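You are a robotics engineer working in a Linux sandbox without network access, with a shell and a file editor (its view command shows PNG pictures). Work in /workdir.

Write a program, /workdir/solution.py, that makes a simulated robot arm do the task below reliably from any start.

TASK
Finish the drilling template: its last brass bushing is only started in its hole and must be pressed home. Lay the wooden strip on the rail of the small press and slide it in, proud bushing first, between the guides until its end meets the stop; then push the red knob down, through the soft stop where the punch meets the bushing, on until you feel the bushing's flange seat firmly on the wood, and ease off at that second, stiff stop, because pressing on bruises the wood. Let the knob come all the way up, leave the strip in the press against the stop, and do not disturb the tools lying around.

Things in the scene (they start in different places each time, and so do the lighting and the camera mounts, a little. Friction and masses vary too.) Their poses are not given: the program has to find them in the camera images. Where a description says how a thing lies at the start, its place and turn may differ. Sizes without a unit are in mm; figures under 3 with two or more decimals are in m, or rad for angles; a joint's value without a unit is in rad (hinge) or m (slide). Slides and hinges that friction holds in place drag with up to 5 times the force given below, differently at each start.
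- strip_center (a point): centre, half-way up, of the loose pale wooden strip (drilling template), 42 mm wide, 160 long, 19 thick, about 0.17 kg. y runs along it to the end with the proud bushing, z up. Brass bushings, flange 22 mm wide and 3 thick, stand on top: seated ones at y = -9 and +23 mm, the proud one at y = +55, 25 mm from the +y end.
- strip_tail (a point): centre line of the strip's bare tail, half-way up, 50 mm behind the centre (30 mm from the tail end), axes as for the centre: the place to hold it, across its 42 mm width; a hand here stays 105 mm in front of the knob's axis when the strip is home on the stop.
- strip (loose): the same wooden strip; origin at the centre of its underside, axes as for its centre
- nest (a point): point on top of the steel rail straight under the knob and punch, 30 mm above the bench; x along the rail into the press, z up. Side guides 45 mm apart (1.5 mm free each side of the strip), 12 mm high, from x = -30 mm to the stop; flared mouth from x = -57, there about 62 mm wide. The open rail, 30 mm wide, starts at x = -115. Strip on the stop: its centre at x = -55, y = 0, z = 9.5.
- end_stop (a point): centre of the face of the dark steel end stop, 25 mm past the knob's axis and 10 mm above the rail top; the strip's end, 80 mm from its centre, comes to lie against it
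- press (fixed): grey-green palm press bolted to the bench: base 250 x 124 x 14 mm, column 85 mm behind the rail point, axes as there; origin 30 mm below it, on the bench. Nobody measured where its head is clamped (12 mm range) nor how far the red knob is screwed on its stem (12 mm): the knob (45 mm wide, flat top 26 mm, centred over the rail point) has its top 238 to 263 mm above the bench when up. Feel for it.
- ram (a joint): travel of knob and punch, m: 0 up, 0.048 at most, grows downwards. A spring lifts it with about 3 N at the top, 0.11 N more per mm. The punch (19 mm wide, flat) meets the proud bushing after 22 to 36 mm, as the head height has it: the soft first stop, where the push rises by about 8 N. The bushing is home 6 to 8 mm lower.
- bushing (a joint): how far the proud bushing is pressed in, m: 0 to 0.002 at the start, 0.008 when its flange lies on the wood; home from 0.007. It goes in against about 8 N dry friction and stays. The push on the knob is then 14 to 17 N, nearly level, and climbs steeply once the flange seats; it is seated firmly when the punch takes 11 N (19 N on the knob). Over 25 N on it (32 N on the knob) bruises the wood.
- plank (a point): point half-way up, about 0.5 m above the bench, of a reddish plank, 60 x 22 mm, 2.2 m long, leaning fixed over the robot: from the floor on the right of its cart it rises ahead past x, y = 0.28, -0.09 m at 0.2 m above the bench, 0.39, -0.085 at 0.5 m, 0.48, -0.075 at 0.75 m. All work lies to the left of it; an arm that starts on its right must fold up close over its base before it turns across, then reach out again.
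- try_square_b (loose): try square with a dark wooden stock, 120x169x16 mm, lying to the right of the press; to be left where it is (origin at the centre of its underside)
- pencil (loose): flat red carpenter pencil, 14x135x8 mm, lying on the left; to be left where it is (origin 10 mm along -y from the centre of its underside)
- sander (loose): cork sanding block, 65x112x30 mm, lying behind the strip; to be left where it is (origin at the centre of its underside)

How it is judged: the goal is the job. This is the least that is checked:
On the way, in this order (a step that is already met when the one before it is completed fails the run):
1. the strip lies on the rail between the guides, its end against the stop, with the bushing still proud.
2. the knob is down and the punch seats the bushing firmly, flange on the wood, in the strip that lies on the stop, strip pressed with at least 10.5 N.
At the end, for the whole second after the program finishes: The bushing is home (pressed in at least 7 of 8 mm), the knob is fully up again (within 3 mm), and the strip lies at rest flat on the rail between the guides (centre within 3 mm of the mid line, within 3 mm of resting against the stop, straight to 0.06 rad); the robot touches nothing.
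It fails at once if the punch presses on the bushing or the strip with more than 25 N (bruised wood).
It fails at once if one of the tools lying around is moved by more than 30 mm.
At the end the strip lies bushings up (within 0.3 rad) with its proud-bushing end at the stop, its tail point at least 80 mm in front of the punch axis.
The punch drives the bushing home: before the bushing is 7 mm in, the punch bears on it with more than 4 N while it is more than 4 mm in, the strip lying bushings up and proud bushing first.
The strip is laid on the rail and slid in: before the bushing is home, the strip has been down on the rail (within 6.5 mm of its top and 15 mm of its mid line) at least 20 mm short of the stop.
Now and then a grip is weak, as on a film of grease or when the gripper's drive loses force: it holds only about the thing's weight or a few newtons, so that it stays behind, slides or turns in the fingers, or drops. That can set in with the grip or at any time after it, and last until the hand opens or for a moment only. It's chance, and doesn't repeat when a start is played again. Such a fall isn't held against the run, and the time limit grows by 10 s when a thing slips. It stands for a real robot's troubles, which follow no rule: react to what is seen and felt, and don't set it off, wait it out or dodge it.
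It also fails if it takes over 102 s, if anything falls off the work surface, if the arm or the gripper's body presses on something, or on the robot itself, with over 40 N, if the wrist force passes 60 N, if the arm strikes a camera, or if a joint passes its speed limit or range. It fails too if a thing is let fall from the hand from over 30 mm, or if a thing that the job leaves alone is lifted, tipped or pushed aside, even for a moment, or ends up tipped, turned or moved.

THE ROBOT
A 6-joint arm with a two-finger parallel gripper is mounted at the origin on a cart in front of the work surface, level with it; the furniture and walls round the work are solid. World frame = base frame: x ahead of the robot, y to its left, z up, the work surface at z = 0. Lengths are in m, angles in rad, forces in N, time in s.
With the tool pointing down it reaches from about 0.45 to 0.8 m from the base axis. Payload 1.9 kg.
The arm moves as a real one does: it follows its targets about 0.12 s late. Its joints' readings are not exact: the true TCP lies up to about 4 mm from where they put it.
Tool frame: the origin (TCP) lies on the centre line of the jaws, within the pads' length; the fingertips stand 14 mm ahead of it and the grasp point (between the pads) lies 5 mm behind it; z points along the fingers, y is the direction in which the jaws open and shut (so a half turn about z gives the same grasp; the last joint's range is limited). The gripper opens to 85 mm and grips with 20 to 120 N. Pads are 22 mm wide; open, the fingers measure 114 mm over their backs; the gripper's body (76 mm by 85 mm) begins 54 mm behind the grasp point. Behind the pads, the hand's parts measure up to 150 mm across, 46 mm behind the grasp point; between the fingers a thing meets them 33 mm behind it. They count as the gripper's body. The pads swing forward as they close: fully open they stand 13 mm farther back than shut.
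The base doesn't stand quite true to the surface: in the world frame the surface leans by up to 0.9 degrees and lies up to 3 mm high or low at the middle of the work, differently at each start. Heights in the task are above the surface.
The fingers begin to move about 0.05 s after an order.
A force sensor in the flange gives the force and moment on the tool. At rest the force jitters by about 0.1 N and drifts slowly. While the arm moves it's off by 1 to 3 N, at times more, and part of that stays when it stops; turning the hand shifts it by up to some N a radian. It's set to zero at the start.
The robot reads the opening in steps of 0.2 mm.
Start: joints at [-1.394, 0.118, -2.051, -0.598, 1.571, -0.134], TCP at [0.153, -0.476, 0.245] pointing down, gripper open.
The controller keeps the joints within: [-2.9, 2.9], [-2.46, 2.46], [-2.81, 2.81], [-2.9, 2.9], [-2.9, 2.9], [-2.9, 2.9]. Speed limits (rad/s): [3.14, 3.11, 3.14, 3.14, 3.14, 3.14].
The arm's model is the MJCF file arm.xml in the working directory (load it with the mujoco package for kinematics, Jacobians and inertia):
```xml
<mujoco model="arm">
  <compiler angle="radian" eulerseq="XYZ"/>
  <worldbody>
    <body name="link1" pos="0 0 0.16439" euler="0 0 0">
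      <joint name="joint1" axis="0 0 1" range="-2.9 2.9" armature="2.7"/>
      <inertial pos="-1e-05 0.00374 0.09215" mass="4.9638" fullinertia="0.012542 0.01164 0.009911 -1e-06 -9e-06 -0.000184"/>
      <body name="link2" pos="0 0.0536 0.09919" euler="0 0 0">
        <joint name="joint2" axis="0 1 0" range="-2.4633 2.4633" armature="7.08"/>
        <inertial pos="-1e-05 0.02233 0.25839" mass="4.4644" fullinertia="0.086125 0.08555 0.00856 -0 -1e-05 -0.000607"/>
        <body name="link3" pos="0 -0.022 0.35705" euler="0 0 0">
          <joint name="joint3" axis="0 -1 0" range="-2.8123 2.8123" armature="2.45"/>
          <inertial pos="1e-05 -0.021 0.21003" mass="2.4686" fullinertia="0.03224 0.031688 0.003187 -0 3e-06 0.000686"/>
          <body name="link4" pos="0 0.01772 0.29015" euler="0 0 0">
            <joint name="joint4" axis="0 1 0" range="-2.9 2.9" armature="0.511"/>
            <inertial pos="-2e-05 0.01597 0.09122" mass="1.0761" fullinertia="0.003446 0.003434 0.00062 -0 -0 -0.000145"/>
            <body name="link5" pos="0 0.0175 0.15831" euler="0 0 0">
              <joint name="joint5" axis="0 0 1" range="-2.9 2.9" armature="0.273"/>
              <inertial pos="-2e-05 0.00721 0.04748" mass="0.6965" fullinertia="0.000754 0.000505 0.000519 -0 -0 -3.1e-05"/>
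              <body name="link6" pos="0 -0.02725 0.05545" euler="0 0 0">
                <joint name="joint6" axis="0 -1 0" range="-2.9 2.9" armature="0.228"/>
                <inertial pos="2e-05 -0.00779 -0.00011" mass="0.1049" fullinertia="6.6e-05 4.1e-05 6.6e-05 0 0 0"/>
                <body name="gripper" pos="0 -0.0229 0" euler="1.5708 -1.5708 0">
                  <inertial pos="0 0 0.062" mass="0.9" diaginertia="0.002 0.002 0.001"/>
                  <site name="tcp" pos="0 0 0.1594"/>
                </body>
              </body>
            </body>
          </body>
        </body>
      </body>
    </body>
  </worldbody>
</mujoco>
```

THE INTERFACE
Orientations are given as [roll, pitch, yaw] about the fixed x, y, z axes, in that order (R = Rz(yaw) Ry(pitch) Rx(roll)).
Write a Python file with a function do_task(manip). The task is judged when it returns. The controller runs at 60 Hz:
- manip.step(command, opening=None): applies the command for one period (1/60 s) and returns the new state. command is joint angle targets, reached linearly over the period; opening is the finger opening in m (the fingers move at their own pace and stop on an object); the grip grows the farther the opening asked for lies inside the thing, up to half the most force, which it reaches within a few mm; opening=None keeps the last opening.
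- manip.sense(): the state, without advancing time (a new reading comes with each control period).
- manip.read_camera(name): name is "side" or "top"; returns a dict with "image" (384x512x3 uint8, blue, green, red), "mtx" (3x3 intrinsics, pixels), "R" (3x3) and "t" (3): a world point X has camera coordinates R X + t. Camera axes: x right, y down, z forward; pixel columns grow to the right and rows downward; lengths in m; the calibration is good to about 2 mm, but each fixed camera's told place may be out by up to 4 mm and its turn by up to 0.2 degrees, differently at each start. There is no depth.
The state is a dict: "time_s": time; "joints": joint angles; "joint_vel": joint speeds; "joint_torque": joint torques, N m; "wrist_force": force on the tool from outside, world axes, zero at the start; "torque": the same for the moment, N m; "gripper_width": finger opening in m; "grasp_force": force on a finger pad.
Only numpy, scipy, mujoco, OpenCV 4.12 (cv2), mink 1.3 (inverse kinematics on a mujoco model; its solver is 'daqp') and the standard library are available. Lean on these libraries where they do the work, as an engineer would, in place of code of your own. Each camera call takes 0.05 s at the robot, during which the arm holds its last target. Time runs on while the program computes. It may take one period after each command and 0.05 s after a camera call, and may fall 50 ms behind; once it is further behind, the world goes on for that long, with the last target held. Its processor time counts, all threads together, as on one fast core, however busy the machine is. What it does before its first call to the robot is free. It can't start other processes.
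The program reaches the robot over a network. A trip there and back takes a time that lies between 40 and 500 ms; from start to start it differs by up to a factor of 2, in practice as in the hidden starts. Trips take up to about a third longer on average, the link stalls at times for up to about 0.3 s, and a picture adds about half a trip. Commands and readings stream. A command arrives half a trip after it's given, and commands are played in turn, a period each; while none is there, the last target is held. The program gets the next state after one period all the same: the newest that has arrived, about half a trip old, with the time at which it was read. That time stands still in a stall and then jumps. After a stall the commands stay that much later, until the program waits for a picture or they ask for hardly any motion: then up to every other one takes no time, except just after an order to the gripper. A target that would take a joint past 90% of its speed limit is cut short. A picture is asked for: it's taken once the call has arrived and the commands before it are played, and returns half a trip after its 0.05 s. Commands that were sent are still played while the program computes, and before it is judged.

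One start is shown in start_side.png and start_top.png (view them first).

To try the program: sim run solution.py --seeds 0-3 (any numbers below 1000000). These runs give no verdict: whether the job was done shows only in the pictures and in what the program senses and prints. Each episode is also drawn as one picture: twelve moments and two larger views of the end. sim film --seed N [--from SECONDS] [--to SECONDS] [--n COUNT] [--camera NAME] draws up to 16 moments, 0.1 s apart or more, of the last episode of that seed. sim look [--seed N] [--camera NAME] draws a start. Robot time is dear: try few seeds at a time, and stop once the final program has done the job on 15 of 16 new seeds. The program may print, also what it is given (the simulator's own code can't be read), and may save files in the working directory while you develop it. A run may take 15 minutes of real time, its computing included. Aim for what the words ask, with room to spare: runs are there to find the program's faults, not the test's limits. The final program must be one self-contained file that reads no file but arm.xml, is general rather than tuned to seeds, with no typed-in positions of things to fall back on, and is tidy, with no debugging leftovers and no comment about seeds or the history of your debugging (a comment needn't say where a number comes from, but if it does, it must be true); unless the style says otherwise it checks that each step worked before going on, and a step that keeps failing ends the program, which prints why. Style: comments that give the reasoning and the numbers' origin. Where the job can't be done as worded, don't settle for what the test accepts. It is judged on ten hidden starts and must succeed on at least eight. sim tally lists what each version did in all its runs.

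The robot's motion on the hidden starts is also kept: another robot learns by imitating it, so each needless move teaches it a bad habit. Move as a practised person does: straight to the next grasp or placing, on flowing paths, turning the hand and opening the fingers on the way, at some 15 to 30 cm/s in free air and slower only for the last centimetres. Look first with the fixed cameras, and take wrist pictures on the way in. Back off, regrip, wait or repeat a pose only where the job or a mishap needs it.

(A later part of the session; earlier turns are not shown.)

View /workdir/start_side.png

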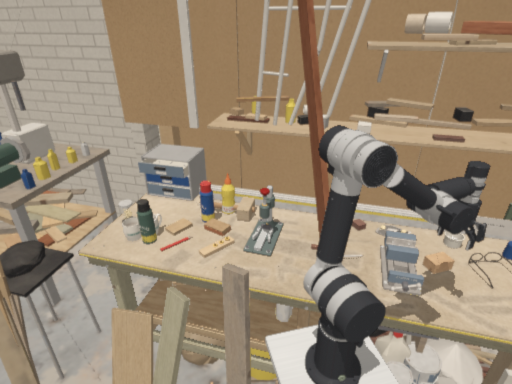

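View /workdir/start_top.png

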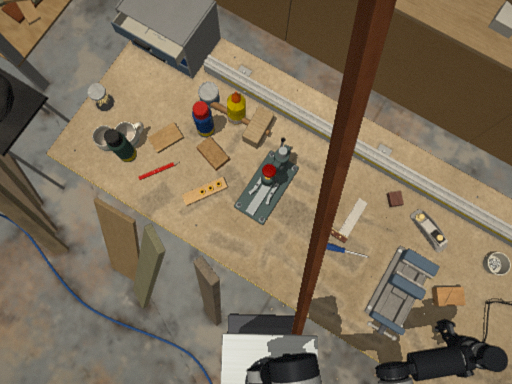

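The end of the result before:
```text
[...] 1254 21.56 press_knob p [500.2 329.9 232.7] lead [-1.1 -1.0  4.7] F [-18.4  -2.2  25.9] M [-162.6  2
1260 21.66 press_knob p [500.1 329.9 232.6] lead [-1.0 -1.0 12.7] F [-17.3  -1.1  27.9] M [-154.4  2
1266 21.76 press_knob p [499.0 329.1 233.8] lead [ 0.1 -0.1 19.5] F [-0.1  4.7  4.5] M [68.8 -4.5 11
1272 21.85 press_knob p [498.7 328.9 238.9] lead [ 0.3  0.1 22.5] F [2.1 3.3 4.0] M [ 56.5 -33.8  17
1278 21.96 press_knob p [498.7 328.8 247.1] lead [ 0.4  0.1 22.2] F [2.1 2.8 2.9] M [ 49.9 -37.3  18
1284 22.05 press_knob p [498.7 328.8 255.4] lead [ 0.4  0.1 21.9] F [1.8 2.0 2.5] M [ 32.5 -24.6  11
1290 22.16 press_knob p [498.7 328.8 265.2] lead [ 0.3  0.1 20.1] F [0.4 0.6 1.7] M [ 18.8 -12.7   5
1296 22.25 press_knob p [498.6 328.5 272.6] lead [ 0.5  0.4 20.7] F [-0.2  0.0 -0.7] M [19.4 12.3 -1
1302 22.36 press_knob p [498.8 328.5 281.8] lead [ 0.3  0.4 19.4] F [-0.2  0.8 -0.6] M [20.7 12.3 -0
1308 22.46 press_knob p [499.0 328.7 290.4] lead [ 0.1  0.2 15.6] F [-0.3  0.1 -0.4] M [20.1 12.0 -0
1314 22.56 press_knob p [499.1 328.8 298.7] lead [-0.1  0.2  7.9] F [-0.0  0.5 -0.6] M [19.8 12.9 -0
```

```bash
cd /workdir; cat > car.py <<'E'
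import sys,pickle,numpy as np,solution as S
np.set_printoptions(precision=0,suppress=True,linewidth=220)
k=S.Kinematics()
for f in sys.argv[1:]:
    log,_=pickle.load(open(f,'rb'))
    g=[s for q,o,s,n in log if n=='grip' and s['gripper_width']>.059][-10:];z=np.mean([np.r_[s['wrist_force'],s['torque']] for s in g],0)
    r=[]
    for q,o,s,n in log:
        if n in('carry','line_up'):
            p,R=k.forward(s['joints']);H=S.heading(np.arctan2(R[1,0],R[0,0]));r.append(np.r_[p[2]*1e3,H@(s['torque']-z[3:])*100,(s['wrist_force'][2]-z[2])*10,s['grasp_force'],np.arctan2(R[1,0],R[0,0])*100])
    r=np.array(r);r=np.array([r[i:i+8].mean(0) for i in range(0,len(r)-8,6)]);print(f)
    for n,c in zip('z mx my mz fz g yaw'.split(),r.T): print('%4s'%n,' '.join('%4.0f'%v for v in c))
E
python3 car.py logs/*.pkl
```

View /workdir/pics/film_21_2.png

```text
logs/1397.pkl
   z   20   20   20   22   29   45   60   68   70   70   70   70   70   70   70   70   70   70   70   70   70   70
  mx  -45  -37  -21    6   -0    1   -1    0   -1   -1   -2   -3   -3   -4   -5   -5   -5   -6   -8  -11  -11   -8
  my  -25  -22  -12   11   12   12   14   16   16   15   14   15   16   17   18   19   20   21   22   22   23   24
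  mz    3    3    2    0   -0   -0   -0    0    0    0    0    1    1    0    1    1    1    1    1    1    1    1
  fz   58   44   34  -22  -34  -27  -19  -14  -18  -14  -16  -16  -14  -22  -18  -19  -22  -22  -21  -18  -19  -20
   g   62   62   62   61   61   61   61   61   61   61   61   61   61   61   61   61   61   61   61   61   61   61
 yaw -167 -167 -167 -167 -166 -165 -163 -159 -154 -147 -140 -132 -124 -117 -108 -101  -93  -85  -77  -70  -67  -65
logs/1509.pkl
   z   20   20   20   20   25   38   54   66   70   71   70   70   70   70   70   70   70   70   70   70
  mx  -16  -15  -15   -4   -0    1    3    3    4    3    1    1    1    1    1    2    1   -0   -3   -3
  my    5    3    3    5   14   14   15   13   13   13   13   12   12   12   12   12   12   12   13   14
  mz   -1   -0   -0    0   -0    1    1    1    2    2    2    2    3    3    4    4    4    5    5    5
  fz   27   29   29   -3  -34  -28  -20  -12  -15  -25  -20  -19  -19  -23  -18  -14  -18  -19  -12  -17
   g   63   63   63   63   62   62   62   62   62   62   62   62   62   62   62   62   62   62   62   62
 yaw -104 -104 -104 -104 -104 -103 -102 -100  -96  -91  -85  -79  -72  -65  -59  -52  -45  -38  -33  -29
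logs/1510.pkl
   z   20   20   20   20   24   36   50   64   69   71   70   70   70   70   70   70   70   70   70   70   70   70   70   70   70
  mx  -13  -18  -18   -7    1    2    4    5    4    3    1    1    1    1   -5    0    7    2    1    1    1    1   -1   -4   -5
  my    6    6    6    6   10   10   11   11   11   10    9    9   10   10    9   10    8   10    9    9    9    9    9   10   11
  mz   -0   -1   -1   -0   -0    0    0    1    0    0    0    1    0   -0   -0    0    1    0    0    0    0    0    0   -0   -0
  fz   24   31   31    1  -33  -26  -20  -16  -22  -19  -21  -25  -23  -22  -21  -22  -18  -20  -16  -15  -17  -19  -18  -16  -19
   g   63   63   63   62   62   62   62   62   62   62   62   62   62   62   62   62   62   62   62   62   62   62   62   62   62
 yaw  -90  -90  -90  -90  -90  -90  -89  -88  -86  -83  -81  -78  -75  -73  -70  -67  -65  -62  -59  -56  -53  -50  -47  -44  -43
logs/1511.pkl
   z   20   20   20   21   27   42   56   66   70   71   71   71   71   71   71   71   71   71   71   70   70   70   70   70
  mx   -4   -9   -7    1    3    4    4    4    3    2    1    1    1    1    1    1    1    1    0    0   -1   -4   -6   -5
  my   -2   -4   -3    6   12   12   14   14   13   11   11   10   10   10   10   10   10   10   10   10   10    9   10   10
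  mz   -0   -1   -1    1   -0   -0   -0   -0   -1   -1   -1   -1   -1   -1   -1   -1   -1   -1   -1   -1   -1   -1   -2   -1
  fz   14   24   22  -16  -34  -26  -26  -22  -17  -15  -21  -19  -18  -18  -21  -21  -18  -24  -23  -21  -17  -16  -20  -22
   g   63   63   63   62   62   62   62   62   62   62   62   62   62   62   62   62   62   62   62   62   62   62   62   62
 yaw -150 -150 -150 -150 -150 -149 -147 -144 -141 -136 -131 -125 -120 -114 -108 -103  -97  -91  -86  -80  -74  -69  -65  -63
```

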